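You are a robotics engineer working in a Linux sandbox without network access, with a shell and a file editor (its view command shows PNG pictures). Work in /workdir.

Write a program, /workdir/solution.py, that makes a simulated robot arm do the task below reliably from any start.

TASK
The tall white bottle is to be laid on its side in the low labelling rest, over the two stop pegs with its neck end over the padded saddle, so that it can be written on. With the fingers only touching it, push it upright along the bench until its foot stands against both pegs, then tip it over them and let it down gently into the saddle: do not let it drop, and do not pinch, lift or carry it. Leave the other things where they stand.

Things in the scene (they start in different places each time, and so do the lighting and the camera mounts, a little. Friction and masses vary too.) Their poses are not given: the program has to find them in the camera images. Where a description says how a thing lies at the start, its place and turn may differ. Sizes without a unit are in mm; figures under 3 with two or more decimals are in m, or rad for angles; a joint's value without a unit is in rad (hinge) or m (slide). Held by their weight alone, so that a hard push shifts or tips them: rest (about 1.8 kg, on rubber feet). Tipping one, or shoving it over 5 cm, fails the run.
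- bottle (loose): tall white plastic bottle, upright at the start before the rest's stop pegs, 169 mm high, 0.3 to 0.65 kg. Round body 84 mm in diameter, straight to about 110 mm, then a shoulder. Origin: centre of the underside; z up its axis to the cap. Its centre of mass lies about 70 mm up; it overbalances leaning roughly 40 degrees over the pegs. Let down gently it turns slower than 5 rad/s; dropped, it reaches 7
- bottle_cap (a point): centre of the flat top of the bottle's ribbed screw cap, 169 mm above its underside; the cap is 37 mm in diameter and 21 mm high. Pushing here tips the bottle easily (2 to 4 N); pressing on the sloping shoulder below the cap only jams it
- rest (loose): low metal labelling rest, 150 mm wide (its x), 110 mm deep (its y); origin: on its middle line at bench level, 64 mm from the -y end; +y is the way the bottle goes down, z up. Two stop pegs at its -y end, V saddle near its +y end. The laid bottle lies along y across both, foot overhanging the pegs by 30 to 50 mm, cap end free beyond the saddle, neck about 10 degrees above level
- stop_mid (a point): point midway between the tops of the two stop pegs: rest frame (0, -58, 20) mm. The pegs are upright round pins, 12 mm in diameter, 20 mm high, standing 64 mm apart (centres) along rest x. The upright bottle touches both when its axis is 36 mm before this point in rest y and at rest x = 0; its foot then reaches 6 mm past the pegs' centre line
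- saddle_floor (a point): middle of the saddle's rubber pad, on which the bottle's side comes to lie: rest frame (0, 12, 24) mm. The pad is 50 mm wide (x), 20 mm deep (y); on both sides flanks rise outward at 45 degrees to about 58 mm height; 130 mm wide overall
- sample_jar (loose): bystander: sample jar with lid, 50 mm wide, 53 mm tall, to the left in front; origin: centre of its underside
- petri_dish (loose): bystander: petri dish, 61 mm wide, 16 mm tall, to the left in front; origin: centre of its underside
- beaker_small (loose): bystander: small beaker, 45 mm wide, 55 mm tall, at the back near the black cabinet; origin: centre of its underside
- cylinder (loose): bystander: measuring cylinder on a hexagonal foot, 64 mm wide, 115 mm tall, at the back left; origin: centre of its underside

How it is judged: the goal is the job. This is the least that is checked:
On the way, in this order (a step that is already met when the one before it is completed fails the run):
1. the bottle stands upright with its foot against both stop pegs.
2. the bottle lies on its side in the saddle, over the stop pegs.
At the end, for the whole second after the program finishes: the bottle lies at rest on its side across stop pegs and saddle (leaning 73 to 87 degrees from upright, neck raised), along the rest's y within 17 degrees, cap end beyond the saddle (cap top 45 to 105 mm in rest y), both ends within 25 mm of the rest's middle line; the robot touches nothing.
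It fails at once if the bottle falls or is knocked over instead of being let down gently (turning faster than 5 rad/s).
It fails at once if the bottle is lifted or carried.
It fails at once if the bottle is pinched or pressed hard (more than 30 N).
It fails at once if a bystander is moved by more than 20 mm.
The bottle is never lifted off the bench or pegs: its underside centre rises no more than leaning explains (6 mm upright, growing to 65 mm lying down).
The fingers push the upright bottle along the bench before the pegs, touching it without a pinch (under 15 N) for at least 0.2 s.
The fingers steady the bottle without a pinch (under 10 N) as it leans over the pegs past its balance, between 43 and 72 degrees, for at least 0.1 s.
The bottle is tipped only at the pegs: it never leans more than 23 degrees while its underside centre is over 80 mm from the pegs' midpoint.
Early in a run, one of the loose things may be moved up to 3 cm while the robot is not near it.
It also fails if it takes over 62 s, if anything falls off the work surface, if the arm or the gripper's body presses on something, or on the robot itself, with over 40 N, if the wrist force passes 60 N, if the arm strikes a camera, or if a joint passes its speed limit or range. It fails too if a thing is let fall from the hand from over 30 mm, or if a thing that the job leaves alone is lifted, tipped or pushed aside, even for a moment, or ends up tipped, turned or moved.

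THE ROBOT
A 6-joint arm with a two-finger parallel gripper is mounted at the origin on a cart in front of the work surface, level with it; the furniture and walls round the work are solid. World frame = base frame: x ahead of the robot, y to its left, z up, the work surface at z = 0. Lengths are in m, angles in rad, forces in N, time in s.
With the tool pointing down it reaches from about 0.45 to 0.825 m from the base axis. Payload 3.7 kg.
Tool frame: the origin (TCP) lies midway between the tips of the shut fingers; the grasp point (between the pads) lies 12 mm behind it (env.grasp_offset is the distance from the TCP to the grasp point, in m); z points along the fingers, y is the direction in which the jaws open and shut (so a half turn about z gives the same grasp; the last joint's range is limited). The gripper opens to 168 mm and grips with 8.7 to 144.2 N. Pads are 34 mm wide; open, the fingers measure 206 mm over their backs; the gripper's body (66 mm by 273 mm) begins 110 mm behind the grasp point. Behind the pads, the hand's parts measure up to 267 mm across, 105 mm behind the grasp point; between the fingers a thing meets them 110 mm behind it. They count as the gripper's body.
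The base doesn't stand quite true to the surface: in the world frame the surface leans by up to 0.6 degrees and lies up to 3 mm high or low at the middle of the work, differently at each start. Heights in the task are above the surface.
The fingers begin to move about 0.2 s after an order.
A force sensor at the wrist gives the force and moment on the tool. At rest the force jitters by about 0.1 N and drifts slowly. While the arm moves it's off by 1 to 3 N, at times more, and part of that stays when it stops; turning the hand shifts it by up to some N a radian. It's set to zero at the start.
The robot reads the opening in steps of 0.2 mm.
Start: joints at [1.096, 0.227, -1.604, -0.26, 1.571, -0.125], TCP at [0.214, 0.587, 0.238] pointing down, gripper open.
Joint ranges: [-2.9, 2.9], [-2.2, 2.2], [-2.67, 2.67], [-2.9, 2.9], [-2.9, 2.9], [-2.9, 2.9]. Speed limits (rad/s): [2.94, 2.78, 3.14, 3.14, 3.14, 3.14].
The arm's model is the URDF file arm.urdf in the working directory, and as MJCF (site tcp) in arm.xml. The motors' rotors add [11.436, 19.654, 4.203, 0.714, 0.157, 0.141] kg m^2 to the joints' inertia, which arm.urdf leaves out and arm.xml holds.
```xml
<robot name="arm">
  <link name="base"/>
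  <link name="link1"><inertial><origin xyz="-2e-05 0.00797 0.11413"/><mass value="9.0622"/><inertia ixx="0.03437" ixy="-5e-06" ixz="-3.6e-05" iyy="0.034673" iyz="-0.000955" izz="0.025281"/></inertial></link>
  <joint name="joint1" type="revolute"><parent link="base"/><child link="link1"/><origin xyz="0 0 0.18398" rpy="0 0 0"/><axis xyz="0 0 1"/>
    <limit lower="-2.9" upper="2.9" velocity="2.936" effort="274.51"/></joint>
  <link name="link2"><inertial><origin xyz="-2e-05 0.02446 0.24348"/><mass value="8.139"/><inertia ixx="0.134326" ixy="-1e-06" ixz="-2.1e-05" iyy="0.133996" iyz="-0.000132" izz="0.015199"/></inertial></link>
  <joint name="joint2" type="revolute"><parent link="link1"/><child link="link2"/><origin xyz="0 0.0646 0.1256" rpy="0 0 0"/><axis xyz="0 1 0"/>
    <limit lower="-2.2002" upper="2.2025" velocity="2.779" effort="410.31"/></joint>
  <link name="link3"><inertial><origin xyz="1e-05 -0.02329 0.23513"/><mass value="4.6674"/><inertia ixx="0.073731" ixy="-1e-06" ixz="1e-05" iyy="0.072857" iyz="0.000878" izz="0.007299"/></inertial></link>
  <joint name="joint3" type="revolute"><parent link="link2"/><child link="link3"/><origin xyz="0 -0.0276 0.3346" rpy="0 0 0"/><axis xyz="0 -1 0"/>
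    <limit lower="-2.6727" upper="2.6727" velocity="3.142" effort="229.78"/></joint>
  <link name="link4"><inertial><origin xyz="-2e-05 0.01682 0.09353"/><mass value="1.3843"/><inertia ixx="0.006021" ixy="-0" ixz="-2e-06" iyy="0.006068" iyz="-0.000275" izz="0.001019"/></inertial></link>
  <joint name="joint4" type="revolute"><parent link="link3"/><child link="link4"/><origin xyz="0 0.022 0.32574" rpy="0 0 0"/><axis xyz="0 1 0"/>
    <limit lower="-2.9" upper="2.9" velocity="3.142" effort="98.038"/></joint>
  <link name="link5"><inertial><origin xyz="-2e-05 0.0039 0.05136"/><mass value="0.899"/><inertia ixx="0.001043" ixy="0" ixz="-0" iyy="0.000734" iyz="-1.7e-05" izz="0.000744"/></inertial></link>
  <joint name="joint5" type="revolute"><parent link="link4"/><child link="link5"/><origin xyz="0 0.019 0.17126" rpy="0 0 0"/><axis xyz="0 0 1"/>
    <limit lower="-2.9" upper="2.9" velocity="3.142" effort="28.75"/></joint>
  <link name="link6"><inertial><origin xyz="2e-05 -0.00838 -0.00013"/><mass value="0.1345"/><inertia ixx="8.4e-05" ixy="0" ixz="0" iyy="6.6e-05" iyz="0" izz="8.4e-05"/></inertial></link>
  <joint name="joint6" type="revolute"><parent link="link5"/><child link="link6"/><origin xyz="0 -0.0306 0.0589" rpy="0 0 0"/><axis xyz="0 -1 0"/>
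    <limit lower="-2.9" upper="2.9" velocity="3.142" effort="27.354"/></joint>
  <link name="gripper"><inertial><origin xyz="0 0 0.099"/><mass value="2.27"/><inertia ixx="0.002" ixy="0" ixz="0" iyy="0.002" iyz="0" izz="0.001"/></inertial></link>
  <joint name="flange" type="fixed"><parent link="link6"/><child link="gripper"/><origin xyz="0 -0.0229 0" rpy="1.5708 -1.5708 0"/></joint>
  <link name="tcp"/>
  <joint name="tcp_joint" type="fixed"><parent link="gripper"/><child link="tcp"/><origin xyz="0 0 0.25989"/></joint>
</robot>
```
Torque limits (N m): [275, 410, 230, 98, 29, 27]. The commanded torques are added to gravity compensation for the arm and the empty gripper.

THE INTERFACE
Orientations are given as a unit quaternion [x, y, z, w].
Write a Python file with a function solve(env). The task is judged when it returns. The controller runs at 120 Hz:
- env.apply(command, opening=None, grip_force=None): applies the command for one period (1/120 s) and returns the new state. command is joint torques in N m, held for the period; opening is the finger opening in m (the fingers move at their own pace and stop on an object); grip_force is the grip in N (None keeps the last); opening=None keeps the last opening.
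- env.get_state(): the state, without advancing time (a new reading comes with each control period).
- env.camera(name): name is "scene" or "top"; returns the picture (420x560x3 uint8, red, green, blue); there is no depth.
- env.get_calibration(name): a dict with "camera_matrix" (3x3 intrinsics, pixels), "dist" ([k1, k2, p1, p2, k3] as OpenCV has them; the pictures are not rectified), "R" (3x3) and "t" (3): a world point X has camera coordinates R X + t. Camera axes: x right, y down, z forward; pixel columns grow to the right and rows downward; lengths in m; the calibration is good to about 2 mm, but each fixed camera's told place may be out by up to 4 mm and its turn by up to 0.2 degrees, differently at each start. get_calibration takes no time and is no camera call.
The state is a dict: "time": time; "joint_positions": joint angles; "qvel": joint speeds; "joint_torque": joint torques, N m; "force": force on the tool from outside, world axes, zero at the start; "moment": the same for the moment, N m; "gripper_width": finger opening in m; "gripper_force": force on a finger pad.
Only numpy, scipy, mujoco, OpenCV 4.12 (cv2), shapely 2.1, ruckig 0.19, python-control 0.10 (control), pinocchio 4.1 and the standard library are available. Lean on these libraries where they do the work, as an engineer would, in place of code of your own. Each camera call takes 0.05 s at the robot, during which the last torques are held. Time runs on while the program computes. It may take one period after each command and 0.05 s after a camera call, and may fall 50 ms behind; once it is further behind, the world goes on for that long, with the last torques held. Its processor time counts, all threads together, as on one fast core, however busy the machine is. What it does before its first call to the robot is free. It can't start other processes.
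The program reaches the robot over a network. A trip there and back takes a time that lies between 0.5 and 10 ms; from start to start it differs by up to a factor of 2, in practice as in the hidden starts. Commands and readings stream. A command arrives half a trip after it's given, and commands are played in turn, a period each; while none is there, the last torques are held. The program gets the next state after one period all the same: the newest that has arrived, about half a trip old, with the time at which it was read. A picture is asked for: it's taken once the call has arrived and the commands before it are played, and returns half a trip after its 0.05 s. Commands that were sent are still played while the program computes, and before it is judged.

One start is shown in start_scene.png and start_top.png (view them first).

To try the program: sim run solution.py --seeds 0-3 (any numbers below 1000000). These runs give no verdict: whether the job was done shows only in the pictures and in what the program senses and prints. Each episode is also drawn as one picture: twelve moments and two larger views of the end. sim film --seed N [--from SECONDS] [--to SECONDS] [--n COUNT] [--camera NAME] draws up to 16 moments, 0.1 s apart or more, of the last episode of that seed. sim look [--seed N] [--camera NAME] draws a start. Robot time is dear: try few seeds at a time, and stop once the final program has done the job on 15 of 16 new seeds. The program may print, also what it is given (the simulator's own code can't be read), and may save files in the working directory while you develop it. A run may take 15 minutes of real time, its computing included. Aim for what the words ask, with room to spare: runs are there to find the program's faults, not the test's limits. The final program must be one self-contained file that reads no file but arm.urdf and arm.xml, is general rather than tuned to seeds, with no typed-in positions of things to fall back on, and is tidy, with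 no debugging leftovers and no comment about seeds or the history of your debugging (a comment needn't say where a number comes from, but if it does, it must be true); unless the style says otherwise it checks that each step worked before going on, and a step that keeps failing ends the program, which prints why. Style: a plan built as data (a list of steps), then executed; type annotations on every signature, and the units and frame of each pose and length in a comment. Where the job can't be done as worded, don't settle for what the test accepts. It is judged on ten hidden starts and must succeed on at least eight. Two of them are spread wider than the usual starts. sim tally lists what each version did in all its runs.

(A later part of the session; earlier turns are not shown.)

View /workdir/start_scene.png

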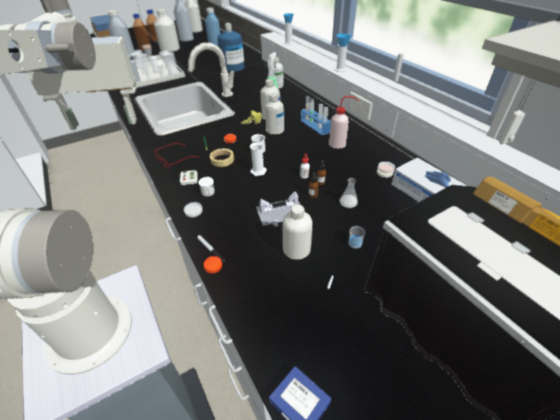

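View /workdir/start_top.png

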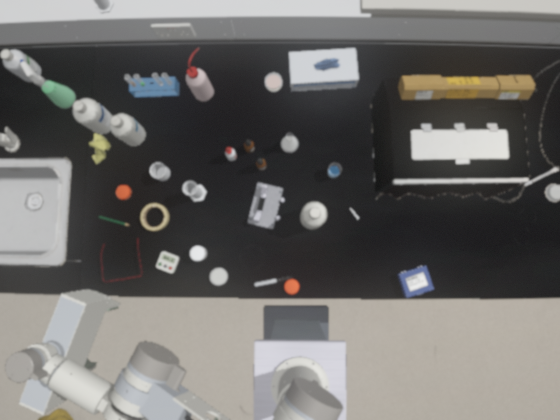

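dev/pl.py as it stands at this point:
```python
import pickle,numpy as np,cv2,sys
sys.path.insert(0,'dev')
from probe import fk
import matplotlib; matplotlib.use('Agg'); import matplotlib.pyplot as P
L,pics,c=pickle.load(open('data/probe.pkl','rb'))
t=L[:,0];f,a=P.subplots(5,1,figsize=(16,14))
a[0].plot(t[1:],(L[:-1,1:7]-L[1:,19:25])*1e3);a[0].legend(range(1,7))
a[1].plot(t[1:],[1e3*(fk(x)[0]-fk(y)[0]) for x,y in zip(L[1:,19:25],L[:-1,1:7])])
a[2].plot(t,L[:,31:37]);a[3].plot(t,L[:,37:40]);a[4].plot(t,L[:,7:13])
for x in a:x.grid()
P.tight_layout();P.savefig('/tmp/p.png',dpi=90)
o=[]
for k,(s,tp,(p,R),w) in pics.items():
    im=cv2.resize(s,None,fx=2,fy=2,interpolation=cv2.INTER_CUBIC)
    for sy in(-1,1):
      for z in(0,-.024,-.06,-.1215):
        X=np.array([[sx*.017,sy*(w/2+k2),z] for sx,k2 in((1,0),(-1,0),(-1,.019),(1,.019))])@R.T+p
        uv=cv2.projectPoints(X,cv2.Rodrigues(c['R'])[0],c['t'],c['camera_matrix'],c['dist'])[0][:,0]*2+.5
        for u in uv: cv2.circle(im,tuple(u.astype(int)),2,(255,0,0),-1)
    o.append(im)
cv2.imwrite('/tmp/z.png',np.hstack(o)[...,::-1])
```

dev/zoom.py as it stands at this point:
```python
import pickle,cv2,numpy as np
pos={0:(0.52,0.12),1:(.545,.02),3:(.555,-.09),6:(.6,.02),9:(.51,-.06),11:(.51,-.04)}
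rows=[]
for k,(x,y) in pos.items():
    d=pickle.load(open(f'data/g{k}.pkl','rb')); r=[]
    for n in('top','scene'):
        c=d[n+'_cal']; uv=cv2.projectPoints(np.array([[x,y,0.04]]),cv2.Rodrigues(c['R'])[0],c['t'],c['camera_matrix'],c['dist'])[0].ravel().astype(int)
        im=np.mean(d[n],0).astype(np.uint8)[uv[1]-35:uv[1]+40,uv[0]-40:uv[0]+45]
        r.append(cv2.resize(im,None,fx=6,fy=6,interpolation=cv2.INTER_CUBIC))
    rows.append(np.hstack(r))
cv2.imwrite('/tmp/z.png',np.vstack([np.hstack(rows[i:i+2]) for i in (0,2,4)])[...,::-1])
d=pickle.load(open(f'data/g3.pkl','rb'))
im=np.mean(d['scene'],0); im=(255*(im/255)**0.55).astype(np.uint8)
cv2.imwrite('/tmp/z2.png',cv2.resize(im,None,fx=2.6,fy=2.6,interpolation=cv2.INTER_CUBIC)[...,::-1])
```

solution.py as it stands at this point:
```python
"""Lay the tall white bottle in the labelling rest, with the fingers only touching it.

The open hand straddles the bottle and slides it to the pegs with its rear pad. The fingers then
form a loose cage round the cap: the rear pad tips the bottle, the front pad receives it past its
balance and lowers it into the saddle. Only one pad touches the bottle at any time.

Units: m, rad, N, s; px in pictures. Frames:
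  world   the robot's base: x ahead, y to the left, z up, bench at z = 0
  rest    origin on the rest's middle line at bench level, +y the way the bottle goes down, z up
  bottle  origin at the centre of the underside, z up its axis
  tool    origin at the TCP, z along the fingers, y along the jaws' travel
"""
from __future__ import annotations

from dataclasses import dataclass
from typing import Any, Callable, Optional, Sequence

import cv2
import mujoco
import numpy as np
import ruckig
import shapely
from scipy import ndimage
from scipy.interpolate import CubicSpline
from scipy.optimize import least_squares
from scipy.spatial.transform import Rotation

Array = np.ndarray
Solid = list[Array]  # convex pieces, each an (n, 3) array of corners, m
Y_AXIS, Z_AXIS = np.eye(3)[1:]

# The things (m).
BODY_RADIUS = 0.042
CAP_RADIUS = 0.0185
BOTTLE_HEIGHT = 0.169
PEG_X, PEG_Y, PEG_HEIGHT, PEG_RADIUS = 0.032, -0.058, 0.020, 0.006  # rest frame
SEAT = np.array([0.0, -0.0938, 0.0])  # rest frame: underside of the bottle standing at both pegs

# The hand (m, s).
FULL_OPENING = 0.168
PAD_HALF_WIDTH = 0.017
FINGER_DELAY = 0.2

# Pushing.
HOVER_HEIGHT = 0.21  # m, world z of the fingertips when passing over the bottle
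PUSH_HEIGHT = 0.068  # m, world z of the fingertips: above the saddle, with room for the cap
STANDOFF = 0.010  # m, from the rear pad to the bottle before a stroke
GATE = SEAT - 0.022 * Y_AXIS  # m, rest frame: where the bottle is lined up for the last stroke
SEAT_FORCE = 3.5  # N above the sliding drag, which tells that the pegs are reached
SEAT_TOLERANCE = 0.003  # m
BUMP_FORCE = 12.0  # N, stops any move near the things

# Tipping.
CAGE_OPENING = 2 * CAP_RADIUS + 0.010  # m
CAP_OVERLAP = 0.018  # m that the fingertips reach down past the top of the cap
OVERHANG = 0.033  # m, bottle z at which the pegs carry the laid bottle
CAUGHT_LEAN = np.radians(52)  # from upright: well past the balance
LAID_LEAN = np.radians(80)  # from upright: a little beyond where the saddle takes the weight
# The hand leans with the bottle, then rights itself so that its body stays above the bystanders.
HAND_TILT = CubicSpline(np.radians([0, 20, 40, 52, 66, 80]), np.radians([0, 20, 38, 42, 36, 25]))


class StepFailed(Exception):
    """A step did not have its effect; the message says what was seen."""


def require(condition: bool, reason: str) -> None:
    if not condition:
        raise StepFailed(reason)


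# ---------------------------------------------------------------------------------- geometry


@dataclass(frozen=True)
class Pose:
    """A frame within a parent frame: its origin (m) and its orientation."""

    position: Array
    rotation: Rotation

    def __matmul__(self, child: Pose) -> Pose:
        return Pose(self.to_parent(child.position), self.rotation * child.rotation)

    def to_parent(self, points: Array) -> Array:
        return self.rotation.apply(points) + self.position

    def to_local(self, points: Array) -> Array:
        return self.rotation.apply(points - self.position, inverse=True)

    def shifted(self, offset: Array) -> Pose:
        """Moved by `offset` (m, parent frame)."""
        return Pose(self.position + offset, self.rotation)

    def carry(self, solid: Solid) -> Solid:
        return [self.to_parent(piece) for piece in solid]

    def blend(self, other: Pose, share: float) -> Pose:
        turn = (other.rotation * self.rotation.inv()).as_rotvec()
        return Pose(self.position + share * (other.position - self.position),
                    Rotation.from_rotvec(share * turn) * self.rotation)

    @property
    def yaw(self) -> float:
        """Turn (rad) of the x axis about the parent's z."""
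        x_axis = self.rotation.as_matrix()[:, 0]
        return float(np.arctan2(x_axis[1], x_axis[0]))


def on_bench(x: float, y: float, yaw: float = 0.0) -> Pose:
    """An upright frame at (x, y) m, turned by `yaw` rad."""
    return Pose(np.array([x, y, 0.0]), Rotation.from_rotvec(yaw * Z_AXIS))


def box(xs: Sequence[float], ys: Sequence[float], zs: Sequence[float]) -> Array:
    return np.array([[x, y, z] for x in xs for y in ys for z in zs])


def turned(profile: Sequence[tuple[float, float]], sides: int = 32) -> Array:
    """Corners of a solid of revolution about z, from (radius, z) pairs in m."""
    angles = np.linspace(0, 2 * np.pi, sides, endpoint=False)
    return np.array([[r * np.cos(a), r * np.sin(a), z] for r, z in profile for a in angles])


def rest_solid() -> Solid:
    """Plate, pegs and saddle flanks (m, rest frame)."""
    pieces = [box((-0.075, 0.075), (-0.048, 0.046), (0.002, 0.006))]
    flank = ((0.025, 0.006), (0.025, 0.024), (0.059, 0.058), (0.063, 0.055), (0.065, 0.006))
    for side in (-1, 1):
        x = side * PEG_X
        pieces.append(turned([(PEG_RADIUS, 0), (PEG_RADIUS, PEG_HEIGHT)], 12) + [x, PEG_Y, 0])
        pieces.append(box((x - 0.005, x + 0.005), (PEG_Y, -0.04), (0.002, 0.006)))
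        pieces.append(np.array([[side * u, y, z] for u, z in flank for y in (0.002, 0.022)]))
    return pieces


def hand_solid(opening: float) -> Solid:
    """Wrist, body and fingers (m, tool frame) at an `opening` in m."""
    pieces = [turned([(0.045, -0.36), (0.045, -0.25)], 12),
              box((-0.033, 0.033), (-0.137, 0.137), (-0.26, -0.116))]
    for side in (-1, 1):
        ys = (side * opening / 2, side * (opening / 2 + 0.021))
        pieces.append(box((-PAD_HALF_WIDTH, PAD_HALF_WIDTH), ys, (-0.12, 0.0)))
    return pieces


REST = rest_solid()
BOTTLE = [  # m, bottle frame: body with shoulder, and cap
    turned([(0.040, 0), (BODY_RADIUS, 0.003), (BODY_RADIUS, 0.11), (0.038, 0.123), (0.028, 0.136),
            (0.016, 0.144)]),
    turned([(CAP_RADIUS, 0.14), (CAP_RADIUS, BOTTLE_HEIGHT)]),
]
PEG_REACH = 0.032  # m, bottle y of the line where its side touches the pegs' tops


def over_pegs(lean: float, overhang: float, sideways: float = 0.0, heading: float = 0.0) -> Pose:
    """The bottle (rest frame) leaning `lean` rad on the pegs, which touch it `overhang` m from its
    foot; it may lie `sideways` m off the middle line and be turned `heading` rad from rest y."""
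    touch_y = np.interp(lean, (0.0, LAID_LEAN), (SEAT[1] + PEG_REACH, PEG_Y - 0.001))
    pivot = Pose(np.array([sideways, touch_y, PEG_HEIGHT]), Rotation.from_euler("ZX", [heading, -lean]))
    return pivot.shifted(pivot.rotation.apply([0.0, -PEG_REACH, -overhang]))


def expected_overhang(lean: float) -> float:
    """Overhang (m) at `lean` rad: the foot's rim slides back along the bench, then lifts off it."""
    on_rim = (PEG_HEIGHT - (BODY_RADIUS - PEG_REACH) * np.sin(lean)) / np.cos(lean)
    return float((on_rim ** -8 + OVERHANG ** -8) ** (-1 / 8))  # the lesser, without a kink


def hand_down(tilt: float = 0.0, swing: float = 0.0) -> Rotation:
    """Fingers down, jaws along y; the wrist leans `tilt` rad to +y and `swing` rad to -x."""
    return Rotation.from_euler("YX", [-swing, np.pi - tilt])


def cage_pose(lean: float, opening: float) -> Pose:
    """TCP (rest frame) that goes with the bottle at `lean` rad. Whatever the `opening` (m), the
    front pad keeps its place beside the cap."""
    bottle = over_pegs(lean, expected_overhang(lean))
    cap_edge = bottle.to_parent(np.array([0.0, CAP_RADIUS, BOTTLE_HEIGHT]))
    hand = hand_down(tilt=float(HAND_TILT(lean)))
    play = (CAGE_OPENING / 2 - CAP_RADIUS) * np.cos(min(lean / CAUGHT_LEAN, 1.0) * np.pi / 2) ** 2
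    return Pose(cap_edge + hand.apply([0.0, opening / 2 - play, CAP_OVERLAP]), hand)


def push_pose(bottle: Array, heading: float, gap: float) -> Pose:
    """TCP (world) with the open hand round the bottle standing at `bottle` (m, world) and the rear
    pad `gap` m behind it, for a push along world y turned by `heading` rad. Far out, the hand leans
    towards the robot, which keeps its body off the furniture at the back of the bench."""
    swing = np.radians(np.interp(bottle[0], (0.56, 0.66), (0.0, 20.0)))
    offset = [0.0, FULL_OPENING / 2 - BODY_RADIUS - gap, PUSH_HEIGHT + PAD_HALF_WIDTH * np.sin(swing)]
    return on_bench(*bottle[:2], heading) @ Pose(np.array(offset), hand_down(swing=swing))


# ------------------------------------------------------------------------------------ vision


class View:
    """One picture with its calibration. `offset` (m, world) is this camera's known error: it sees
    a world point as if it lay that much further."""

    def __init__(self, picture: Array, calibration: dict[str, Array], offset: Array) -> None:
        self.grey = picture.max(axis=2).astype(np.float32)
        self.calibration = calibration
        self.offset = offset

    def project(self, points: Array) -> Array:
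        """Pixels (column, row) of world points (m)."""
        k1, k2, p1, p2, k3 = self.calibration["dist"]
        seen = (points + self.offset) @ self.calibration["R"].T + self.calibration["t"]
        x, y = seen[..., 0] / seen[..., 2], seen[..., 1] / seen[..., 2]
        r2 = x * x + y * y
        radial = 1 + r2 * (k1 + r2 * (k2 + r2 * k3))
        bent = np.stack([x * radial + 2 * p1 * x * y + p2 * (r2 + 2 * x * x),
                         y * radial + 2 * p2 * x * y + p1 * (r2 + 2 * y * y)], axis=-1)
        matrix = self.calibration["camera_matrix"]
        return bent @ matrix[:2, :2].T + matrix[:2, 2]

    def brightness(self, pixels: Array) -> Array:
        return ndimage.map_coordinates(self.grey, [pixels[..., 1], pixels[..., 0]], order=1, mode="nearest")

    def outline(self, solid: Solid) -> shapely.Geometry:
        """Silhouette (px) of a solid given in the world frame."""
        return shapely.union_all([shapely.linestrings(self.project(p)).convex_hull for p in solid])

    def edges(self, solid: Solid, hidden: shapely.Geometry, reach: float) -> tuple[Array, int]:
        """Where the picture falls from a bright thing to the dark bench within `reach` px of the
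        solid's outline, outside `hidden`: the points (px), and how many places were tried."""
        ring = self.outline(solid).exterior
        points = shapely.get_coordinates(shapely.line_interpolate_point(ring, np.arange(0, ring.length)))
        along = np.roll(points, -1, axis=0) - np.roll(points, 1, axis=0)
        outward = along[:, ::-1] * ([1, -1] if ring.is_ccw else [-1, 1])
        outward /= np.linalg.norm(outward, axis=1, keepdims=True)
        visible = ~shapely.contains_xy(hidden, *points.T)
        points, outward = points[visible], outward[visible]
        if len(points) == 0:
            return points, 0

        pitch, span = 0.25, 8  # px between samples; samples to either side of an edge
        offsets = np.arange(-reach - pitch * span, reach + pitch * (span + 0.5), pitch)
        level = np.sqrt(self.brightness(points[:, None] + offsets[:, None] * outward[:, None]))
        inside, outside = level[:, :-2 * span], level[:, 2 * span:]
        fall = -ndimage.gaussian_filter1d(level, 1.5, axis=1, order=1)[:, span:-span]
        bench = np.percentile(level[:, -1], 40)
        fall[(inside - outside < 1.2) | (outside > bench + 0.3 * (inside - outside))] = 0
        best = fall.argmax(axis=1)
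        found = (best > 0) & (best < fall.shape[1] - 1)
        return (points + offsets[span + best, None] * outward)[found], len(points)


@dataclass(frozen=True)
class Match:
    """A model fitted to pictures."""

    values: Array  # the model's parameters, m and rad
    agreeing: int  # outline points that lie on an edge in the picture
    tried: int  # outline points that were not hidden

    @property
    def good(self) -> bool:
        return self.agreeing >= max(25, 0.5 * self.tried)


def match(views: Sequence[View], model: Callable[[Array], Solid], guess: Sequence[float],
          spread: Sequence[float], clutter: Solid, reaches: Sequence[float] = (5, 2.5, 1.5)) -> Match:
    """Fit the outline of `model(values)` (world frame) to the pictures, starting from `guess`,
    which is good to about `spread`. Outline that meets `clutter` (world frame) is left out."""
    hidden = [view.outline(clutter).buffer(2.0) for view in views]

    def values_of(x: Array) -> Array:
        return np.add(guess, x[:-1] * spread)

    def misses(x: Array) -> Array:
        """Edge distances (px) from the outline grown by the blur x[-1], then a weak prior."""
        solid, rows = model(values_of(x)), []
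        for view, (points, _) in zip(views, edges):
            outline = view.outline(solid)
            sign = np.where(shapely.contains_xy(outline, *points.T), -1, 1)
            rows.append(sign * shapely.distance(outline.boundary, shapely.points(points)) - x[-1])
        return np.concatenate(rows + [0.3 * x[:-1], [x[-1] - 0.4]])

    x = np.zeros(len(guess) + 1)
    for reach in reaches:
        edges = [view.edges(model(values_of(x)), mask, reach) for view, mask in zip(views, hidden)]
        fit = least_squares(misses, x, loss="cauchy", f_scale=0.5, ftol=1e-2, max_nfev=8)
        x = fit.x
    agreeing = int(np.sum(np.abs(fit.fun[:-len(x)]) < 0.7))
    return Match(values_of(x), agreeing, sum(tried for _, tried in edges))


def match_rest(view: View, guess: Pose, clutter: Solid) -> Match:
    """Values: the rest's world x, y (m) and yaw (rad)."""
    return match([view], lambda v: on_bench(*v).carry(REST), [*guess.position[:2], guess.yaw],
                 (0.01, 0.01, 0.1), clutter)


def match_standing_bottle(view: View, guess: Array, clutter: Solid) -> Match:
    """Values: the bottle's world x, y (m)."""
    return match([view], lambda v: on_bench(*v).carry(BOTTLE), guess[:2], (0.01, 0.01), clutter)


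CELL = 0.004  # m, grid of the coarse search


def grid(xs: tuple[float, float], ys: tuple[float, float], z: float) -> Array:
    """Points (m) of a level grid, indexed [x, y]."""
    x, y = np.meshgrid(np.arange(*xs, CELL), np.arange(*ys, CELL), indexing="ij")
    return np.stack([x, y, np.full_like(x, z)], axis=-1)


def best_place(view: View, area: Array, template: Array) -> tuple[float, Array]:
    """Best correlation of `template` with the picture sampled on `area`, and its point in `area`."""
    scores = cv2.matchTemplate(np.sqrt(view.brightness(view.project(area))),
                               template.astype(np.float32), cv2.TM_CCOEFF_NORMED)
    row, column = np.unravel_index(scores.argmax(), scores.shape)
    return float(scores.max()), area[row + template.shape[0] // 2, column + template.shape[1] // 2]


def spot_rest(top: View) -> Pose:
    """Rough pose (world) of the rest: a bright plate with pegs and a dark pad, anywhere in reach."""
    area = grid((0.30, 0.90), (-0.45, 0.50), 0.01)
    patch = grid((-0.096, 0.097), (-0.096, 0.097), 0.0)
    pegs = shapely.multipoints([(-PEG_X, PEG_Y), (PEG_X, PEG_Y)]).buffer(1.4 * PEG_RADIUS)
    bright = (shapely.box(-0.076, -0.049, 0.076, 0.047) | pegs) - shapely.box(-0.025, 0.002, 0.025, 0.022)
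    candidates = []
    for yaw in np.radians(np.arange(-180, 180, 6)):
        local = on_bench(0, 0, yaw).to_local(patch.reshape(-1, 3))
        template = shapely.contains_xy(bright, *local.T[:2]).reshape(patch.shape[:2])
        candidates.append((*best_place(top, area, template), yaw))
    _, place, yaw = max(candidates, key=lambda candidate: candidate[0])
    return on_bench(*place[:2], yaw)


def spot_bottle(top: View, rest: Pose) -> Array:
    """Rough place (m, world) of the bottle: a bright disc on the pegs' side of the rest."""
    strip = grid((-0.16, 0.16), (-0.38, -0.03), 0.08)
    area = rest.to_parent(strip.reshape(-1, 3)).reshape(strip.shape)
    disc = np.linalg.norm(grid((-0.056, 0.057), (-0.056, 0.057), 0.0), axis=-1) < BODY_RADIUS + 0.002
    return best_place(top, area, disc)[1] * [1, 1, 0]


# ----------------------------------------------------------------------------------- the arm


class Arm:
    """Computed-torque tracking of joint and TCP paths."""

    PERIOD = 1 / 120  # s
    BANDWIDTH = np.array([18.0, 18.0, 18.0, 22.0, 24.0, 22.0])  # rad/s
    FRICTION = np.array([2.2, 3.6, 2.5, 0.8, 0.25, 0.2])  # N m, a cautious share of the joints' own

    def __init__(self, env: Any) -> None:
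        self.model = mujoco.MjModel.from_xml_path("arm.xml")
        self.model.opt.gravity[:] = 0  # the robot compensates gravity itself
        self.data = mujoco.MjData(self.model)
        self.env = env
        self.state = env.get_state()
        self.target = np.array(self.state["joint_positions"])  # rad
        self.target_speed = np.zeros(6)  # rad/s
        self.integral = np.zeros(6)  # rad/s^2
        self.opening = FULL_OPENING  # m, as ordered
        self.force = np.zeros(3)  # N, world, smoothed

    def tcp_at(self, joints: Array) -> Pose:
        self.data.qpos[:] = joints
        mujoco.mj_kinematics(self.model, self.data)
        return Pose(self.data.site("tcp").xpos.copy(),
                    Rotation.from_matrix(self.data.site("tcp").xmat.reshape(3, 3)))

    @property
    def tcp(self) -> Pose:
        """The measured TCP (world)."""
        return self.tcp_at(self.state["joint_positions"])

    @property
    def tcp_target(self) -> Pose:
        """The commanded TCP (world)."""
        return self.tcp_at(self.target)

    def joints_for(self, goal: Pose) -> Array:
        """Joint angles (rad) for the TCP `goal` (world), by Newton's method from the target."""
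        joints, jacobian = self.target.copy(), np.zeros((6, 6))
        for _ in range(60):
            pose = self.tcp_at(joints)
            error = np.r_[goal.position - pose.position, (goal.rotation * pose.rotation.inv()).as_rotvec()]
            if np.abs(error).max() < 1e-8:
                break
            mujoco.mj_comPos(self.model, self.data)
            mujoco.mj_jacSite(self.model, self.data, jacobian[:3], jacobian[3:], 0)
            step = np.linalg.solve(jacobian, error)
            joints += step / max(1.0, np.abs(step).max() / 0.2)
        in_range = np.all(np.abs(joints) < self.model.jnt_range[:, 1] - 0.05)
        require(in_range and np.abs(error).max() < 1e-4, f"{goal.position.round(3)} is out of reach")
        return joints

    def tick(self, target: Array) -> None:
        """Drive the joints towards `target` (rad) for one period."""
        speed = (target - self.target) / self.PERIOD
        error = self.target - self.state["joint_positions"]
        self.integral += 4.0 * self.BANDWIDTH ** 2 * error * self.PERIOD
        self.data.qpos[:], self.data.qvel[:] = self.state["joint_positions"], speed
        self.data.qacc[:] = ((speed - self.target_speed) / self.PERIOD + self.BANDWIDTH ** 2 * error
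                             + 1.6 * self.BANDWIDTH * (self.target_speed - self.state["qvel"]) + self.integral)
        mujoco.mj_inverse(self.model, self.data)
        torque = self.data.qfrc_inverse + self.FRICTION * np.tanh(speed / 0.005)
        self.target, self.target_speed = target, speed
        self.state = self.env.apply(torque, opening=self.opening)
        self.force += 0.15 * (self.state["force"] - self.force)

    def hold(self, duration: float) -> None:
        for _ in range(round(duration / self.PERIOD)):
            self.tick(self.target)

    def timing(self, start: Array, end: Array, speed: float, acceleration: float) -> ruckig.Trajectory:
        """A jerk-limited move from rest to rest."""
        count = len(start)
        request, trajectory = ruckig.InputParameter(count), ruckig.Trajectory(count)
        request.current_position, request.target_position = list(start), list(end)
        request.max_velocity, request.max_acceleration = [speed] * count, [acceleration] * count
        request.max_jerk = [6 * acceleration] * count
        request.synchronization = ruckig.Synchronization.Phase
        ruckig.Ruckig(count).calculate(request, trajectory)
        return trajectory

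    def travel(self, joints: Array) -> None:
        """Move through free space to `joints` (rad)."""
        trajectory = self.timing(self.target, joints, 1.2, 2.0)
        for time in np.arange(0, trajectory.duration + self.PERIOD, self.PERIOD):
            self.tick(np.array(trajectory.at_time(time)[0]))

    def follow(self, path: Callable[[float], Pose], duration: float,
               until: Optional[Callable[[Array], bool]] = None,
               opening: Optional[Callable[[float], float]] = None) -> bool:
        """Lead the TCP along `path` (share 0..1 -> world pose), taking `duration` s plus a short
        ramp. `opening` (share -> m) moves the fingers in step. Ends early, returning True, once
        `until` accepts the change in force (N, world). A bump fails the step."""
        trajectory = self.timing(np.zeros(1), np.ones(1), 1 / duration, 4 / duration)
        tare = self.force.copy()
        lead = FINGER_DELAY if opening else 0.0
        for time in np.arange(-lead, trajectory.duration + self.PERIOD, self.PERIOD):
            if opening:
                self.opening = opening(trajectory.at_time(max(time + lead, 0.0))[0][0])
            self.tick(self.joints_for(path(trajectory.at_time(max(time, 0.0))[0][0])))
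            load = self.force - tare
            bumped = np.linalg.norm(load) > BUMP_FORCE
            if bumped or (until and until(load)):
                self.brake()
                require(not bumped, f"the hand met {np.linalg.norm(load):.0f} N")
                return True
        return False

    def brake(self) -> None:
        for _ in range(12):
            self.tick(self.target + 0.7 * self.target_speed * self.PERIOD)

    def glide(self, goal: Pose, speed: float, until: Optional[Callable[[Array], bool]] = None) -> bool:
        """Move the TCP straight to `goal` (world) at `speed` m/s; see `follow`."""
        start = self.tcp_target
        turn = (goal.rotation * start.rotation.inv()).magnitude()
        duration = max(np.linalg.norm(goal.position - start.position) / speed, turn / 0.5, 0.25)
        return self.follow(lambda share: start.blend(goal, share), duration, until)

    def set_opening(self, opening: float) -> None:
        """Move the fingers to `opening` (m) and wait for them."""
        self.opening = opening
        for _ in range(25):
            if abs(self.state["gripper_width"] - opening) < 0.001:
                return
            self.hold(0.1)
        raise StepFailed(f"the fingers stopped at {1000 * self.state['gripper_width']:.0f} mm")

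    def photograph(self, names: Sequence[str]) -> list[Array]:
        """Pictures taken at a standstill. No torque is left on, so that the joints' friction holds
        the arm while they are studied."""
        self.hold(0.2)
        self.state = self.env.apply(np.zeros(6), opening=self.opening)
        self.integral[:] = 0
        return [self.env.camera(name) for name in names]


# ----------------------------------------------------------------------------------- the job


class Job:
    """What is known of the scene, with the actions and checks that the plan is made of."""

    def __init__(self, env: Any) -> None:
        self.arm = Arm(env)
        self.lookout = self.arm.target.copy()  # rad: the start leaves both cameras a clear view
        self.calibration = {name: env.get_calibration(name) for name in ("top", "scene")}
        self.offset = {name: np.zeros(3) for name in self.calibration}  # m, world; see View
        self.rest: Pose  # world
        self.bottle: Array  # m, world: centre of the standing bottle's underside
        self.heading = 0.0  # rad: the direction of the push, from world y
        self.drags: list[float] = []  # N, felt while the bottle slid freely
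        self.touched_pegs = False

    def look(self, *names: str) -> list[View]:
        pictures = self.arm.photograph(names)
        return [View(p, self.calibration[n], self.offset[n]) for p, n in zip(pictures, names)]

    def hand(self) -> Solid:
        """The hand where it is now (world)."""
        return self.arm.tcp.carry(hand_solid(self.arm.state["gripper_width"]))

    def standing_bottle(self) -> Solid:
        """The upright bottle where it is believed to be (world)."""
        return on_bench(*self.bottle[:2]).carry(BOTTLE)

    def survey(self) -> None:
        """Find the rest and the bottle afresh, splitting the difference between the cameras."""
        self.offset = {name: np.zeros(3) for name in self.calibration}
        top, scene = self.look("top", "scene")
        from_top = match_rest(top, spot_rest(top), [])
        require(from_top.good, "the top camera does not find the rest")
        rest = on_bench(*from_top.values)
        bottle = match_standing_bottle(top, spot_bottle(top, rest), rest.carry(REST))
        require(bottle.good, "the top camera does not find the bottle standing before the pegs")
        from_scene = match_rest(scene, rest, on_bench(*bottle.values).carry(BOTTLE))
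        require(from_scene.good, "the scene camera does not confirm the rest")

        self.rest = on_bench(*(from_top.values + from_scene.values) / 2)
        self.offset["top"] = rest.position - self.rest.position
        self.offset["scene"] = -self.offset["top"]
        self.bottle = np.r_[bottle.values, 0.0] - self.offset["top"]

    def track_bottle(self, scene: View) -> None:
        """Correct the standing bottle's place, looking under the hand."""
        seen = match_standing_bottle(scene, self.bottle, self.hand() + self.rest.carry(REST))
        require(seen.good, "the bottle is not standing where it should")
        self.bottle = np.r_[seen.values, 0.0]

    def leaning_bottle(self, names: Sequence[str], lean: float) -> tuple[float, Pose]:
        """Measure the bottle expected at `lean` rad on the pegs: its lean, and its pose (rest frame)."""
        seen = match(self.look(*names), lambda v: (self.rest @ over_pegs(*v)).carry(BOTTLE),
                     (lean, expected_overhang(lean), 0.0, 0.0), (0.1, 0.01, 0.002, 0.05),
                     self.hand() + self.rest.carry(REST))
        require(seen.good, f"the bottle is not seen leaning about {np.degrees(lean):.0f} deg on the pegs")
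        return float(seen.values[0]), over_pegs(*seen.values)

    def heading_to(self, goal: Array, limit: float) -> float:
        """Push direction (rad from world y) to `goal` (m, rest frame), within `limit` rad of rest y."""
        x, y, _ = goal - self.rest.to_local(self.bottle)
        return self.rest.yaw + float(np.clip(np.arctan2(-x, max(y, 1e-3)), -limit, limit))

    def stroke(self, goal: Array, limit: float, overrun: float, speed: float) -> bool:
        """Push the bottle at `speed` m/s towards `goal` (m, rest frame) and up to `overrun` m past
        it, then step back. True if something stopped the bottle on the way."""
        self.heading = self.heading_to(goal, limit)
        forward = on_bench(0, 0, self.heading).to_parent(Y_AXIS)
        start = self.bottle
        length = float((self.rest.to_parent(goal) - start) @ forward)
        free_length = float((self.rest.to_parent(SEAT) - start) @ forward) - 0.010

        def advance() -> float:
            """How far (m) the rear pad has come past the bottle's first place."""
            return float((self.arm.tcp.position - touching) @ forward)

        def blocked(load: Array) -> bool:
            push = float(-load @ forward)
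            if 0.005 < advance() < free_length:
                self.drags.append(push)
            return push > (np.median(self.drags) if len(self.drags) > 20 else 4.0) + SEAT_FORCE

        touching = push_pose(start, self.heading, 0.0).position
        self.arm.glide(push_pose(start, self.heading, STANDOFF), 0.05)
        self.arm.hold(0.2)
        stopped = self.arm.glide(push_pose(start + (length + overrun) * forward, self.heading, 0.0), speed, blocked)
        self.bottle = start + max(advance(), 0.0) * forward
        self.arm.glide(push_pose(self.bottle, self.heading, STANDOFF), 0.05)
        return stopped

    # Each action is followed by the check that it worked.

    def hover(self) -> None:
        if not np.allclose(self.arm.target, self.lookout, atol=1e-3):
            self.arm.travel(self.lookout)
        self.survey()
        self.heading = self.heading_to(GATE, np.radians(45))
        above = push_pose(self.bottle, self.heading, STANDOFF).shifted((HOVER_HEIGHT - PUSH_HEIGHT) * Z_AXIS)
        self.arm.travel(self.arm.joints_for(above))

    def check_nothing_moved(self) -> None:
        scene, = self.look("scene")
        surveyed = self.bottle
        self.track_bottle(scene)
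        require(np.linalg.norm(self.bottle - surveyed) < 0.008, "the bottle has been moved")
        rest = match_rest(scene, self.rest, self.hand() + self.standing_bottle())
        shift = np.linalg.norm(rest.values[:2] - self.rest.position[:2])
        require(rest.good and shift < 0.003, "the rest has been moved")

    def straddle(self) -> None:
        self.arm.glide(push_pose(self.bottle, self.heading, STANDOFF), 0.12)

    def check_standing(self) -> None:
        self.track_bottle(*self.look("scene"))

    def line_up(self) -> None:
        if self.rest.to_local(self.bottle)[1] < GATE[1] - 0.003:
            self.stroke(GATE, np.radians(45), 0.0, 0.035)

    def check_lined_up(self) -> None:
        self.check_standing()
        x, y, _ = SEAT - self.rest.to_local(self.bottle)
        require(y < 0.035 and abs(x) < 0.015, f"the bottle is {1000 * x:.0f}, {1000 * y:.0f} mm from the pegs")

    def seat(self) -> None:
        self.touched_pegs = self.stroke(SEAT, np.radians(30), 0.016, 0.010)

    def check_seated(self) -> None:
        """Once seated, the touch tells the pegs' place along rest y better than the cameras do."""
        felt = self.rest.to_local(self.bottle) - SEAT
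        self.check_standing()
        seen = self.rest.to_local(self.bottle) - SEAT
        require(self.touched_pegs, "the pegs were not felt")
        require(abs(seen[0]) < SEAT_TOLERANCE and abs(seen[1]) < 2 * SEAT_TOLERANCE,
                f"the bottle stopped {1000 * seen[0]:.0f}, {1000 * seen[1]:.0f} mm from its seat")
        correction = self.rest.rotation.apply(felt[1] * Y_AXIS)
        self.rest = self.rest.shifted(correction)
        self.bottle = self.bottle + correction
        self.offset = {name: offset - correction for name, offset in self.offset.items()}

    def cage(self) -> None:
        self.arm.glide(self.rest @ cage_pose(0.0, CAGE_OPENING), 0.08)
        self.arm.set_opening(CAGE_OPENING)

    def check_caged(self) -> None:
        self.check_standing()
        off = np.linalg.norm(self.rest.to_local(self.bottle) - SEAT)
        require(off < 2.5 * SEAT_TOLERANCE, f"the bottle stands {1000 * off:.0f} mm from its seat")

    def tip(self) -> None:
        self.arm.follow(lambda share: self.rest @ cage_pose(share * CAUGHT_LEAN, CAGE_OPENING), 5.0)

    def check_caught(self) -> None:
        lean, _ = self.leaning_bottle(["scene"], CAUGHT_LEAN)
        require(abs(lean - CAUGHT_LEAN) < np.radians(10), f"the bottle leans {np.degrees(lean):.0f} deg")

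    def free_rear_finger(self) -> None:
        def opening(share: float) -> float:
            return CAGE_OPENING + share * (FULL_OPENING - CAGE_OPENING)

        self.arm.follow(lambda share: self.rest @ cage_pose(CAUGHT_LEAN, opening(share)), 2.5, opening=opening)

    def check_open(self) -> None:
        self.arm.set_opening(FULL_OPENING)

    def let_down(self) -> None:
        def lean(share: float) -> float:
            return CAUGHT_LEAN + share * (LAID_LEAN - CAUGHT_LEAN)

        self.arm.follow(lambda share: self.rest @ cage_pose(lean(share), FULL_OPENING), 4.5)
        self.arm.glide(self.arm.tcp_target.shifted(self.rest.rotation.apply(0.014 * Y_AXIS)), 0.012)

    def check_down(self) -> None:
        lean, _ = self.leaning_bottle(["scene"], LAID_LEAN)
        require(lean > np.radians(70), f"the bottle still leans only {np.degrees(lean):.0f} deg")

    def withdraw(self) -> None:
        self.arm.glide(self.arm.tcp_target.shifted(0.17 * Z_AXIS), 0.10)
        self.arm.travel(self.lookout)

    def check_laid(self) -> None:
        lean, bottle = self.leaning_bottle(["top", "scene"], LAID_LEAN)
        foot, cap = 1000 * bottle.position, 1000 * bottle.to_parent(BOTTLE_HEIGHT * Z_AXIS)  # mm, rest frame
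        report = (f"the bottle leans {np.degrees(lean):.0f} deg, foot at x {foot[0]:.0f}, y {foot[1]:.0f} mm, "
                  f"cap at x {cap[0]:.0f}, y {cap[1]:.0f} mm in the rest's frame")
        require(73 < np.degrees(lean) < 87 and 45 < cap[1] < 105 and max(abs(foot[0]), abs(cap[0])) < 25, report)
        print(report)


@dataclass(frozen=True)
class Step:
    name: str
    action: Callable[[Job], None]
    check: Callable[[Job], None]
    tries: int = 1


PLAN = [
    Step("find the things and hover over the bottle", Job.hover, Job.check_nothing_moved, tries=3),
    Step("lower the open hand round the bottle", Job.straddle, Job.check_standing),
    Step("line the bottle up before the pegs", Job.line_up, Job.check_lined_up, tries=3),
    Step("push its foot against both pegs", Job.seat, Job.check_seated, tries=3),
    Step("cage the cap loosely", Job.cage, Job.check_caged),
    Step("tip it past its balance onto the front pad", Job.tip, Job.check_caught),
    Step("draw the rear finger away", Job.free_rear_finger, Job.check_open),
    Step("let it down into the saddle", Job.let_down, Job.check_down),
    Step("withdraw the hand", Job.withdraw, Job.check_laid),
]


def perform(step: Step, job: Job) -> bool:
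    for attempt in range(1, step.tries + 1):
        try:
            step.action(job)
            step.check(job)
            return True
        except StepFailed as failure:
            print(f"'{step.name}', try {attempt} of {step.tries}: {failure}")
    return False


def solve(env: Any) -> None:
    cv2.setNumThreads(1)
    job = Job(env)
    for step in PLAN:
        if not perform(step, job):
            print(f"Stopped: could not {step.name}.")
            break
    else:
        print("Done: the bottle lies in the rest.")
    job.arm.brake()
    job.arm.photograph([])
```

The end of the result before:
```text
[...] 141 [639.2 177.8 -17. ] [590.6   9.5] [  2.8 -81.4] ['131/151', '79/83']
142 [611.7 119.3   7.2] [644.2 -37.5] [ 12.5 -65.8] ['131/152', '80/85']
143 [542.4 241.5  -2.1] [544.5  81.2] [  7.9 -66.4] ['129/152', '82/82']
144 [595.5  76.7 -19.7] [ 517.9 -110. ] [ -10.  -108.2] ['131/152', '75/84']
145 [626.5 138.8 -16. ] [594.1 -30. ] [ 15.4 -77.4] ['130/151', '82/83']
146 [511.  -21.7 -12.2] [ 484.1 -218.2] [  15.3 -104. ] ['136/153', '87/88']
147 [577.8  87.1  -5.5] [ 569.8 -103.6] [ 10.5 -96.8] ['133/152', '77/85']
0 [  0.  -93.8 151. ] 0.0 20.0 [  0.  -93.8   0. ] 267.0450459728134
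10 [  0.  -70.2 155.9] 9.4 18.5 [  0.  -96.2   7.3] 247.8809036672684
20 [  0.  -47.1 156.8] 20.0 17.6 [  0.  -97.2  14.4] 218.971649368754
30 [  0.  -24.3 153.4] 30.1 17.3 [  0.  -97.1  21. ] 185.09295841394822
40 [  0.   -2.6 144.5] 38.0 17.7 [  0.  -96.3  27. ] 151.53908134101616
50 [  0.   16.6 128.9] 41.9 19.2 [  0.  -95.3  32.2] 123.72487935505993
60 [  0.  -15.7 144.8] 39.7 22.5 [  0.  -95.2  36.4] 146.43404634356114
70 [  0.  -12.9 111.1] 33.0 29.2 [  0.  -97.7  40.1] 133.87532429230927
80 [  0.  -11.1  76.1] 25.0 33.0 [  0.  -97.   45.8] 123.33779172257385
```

```bash
cd /workdir; python - <<'E'
s=open('solution.py').read()
s=s.replace("CAUGHT_LEAN = np.radians(52)","CAUGHT_OPENING = 0.058  # m: keeps the rear fingertip off the shoulder once the front pad has the cap\nCAUGHT_LEAN = np.radians(50)")
s=s.replace("np.radians([0, 20, 40, 52, 66, 80]), np.radians([0, 20, 38, 42, 36, 25])","np.radians([0, 20, 40, 50, 66, 80]), np.radians([0, 20, 37, 40, 35, 25])")
s=s.replace('''        self.arm.follow(lambda share: self.rest @ cage_pose(share * CAUGHT_LEAN, CAGE_OPENING), 5.0)
''','''        def opening(share: float) -> float:
            return CAGE_OPENING + max(0.0, (share - 0.85) / 0.15) ** 2 * (CAUGHT_OPENING - CAGE_OPENING)

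        self.arm.follow(lambda share: self.rest @ cage_pose(share * CAUGHT_LEAN, opening(share)), 6.0,
                        opening=opening)
''')
s=s.replace("return CAGE_OPENING + share * (FULL_OPENING - CAGE_OPENING)","return CAUGHT_OPENING + share * (FULL_OPENING - CAUGHT_OPENING)")
open('solution.py','w').write(s)
E
cat > dev/tail.py <<'E'

# ---- development recorder
import pickle as _p, os as _os
_solve=solve; _match=match; _perform=perform; _R=dict(log=[],pics=[],marks=[],fits=[])
class _Env:
    def __init__(s,e): s.e=e; s.t=0; s.op=.168
    def get_state(s): return s.e.get_state()
    def get_calibration(s,n): c=s.e.get_calibration(n); _R[n]=c; return c
    def apply(s,c,opening=None):
        st=s.e.apply(c,opening=opening); s.t=st['time']; s.st=st
        _R['log'].append(np.r_[st['time'],st['joint_positions'],_J[0].arm.target,st['force'],st['moment'],st['gripper_width'],opening,st['gripper_force'],st['qvel']]); return st
    def camera(s,n):
        im=s.e.camera(n); _R['pics'].append((s.t,n,im,s.st['joint_positions'],s.st['gripper_width'])); return im
_J=[]
def match(views,model,guess,spread,clutter,*a):
    m=_match(views,model,guess,spread,clutter,*a)
    _R['fits'].append((len(_R['pics']),[(v.calibration,v.offset) for v in views],model(m.values),clutter,m.values,m.agreeing,m.tried,model(np.array(guess)))); return m
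def perform(step,job):
    _J[:]=[job]; t=job.arm.state['time']; n=len(_R['fits']); ok=_perform(step,job); _R['marks'].append((t,step.name,getattr(job,'rest',None) and (job.rest.position,job.rest.yaw)))
    if hasattr(job,'rest'):
        f=_R['fits'][-1]
        v=(np.round(f[4]*[57.3,1e3,1e3,57.3],1) if len(f[4])==4 else np.round(1e3*(job.rest.to_local(job.bottle)-SEAT)[:2],1))
        print(f"{t:5.1f} {step.name[:18]:18} {v} {[(f[5],f[6]) for f in _R['fits'][n:]]}", (np.round(job.rest.position[:2]*1e3,1),round(np.degrees(job.rest.yaw),1),np.round(job.offset['scene'][:2]*1e3,1),round(float(np.median(job.drags or [0])),1)) if step.name[:4] in('find','push') else '')
    return ok
def solve(env):
    try: _solve(_Env(env))
    finally:
        k=len([f for f in _os.listdir('data') if f.startswith('r')]); _p.dump(_R,open(f'data/r{k}.pkl','wb')); print('saved r',k)
E
cat > dev/run.sh <<'E'
cd /workdir; cat solution.py dev/tail.py > dev/traced.py; sim run dev/traced.py --seeds $1
E
cat > dev/show.py <<'E'
import sys,pickle,numpy as np,cv2,mujoco
sys.path.insert(0,'.'); import solution as S
import matplotlib; matplotlib.use('Agg'); import matplotlib.pyplot as P
R=pickle.load(open(f'data/r{sys.argv[1]}.pkl','rb')); L=np.array(R['log']); t=L[:,0]
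m=mujoco.MjModel.from_xml_path('arm.xml'); d=mujoco.MjData(m)
def fk(q): d.qpos[:]=q; mujoco.mj_kinematics(m,d); return d.site_xpos[0].copy()
pos,yaw=R['marks'][-1][2]; rest=S.on_bench(*pos[:2],yaw)
X=rest.to_local(np.array([fk(q) for q in L[:,1:7]])); Xd=rest.to_local(np.array([fk(q) for q in L[:,7:13]]))
F=rest.rotation.apply(L[:,13:16],inverse=True); F=S.ndimage.uniform_filter1d(F,6,axis=0)
f,a=P.subplots(5,1,figsize=(18,12),sharex=True)
a[0].plot(t,X*1e3);a[0].set_ylim(-200,250);a[1].plot(t[1:],1e3*(X[1:]-Xd[:-1]));a[1].set_ylim(-6,6);a[2].plot(t,F);a[2].set_ylim(-10,6);a[3].plot(t,L[:,21]);a[4].plot(t,L[:,19:21]*1e3)
for x,n in zip(a,('tcp','err','F','pad F','width')):
    x.grid();x.set_ylabel(n)
    for k in R['marks']: x.axvline(k[0],c='k',lw=.5)
P.tight_layout();P.savefig('/tmp/p.png',dpi=90)
T=[]
for n,vs,solid,cl,val,ag,tr,g in R['fits']:
    for cal,off in vs:
        name='top' if np.allclose(cal['t'],R['top']['t']) else 'scene'
        p=[p for p in R['pics'][:n] if p[1]==name][-1]; v=S.View(p[2],cal,off); o=v.outline(solid); c=(np.array(o.centroid.coords[0])-45).astype(int); Z=4
        im=cv2.resize(p[2][c[1]:c[1]+90,c[0]:c[0]+90,::-1],None,fx=Z,fy=Z,interpolation=cv2.INTER_CUBIC)
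        cv2.polylines(im,[((np.array(o.exterior.coords)-c+.5)*Z).astype(np.int32)],True,(0,0,255))
        for e in v.edges(solid,v.outline(cl).buffer(2),1.5)[0]: cv2.circle(im,tuple(((e-c+.5)*Z).astype(int)),1,(0,255,0),-1)
        cv2.putText(im,f'{p[0]:.1f} {ag}/{tr}',(3,15),0,.5,(0,255,255)); T.append(im)
while len(T)%5: T.append(T[0]*0)
cv2.imwrite('/tmp/z.png',np.vstack([np.hstack(T[i:i+5]) for i in range(0,len(T),5)]))
E
bash dev/run.sh 1; python dev/show.py 0
```

View /tmp/z.png

View /tmp/p.png

```text
seed 1: ran (39.88 s, 0.18 s of it while the program computed)
  peaks (forces smoothed over 0.04 s; joint_speed as a share of its limit): {'wrist_N': 10.35, 'joint_speed': 0.41}
  printed:
      0.0 find the things an [ -7.7 -90. ] [(134, 155), (84, 86), (137, 144), (111, 120), (143, 156)] (array([545.6,  73.3]), np.float64(6.9), array([ 2.4, -2.2]), 0.0)
      2.6 lower the open han [ -7.2 -89.6] [(61, 63)] 
      4.5 line the bottle up [ -2.  -21.1] [(39, 43)] 
      9.0 push its foot agai [0.1 0.3] [(33, 33)] (array([545.5,  73.8]), np.float64(6.9), array([ 2.4, -2.7]), 4.7)
     14.6 cage the cap loose [0.3 0.5] [(64, 64)] 
     17.5 tip it past its ba [47.8 19.9  1.  -2. ] [(81, 83)] 
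     24.4 draw the rear fing [47.8 19.9  1.  -2. ] [] 
     27.5 let it down into t [79.9 33.2  0.  -4.6] [(56, 58)] 
    the bottle leans 76 deg, foot at x -0, y -99 mm, cap at x 6, y 64 mm in the rest's frame
     34.3 withdraw the hand  [75.6 33.3  1.3 -2.3] [(144, 157)] 
    Done: the bottle lies in the rest.
    saved r 0
seed 1 drawn, picture: /workdir/pics/film_14_1.png
1 run
```

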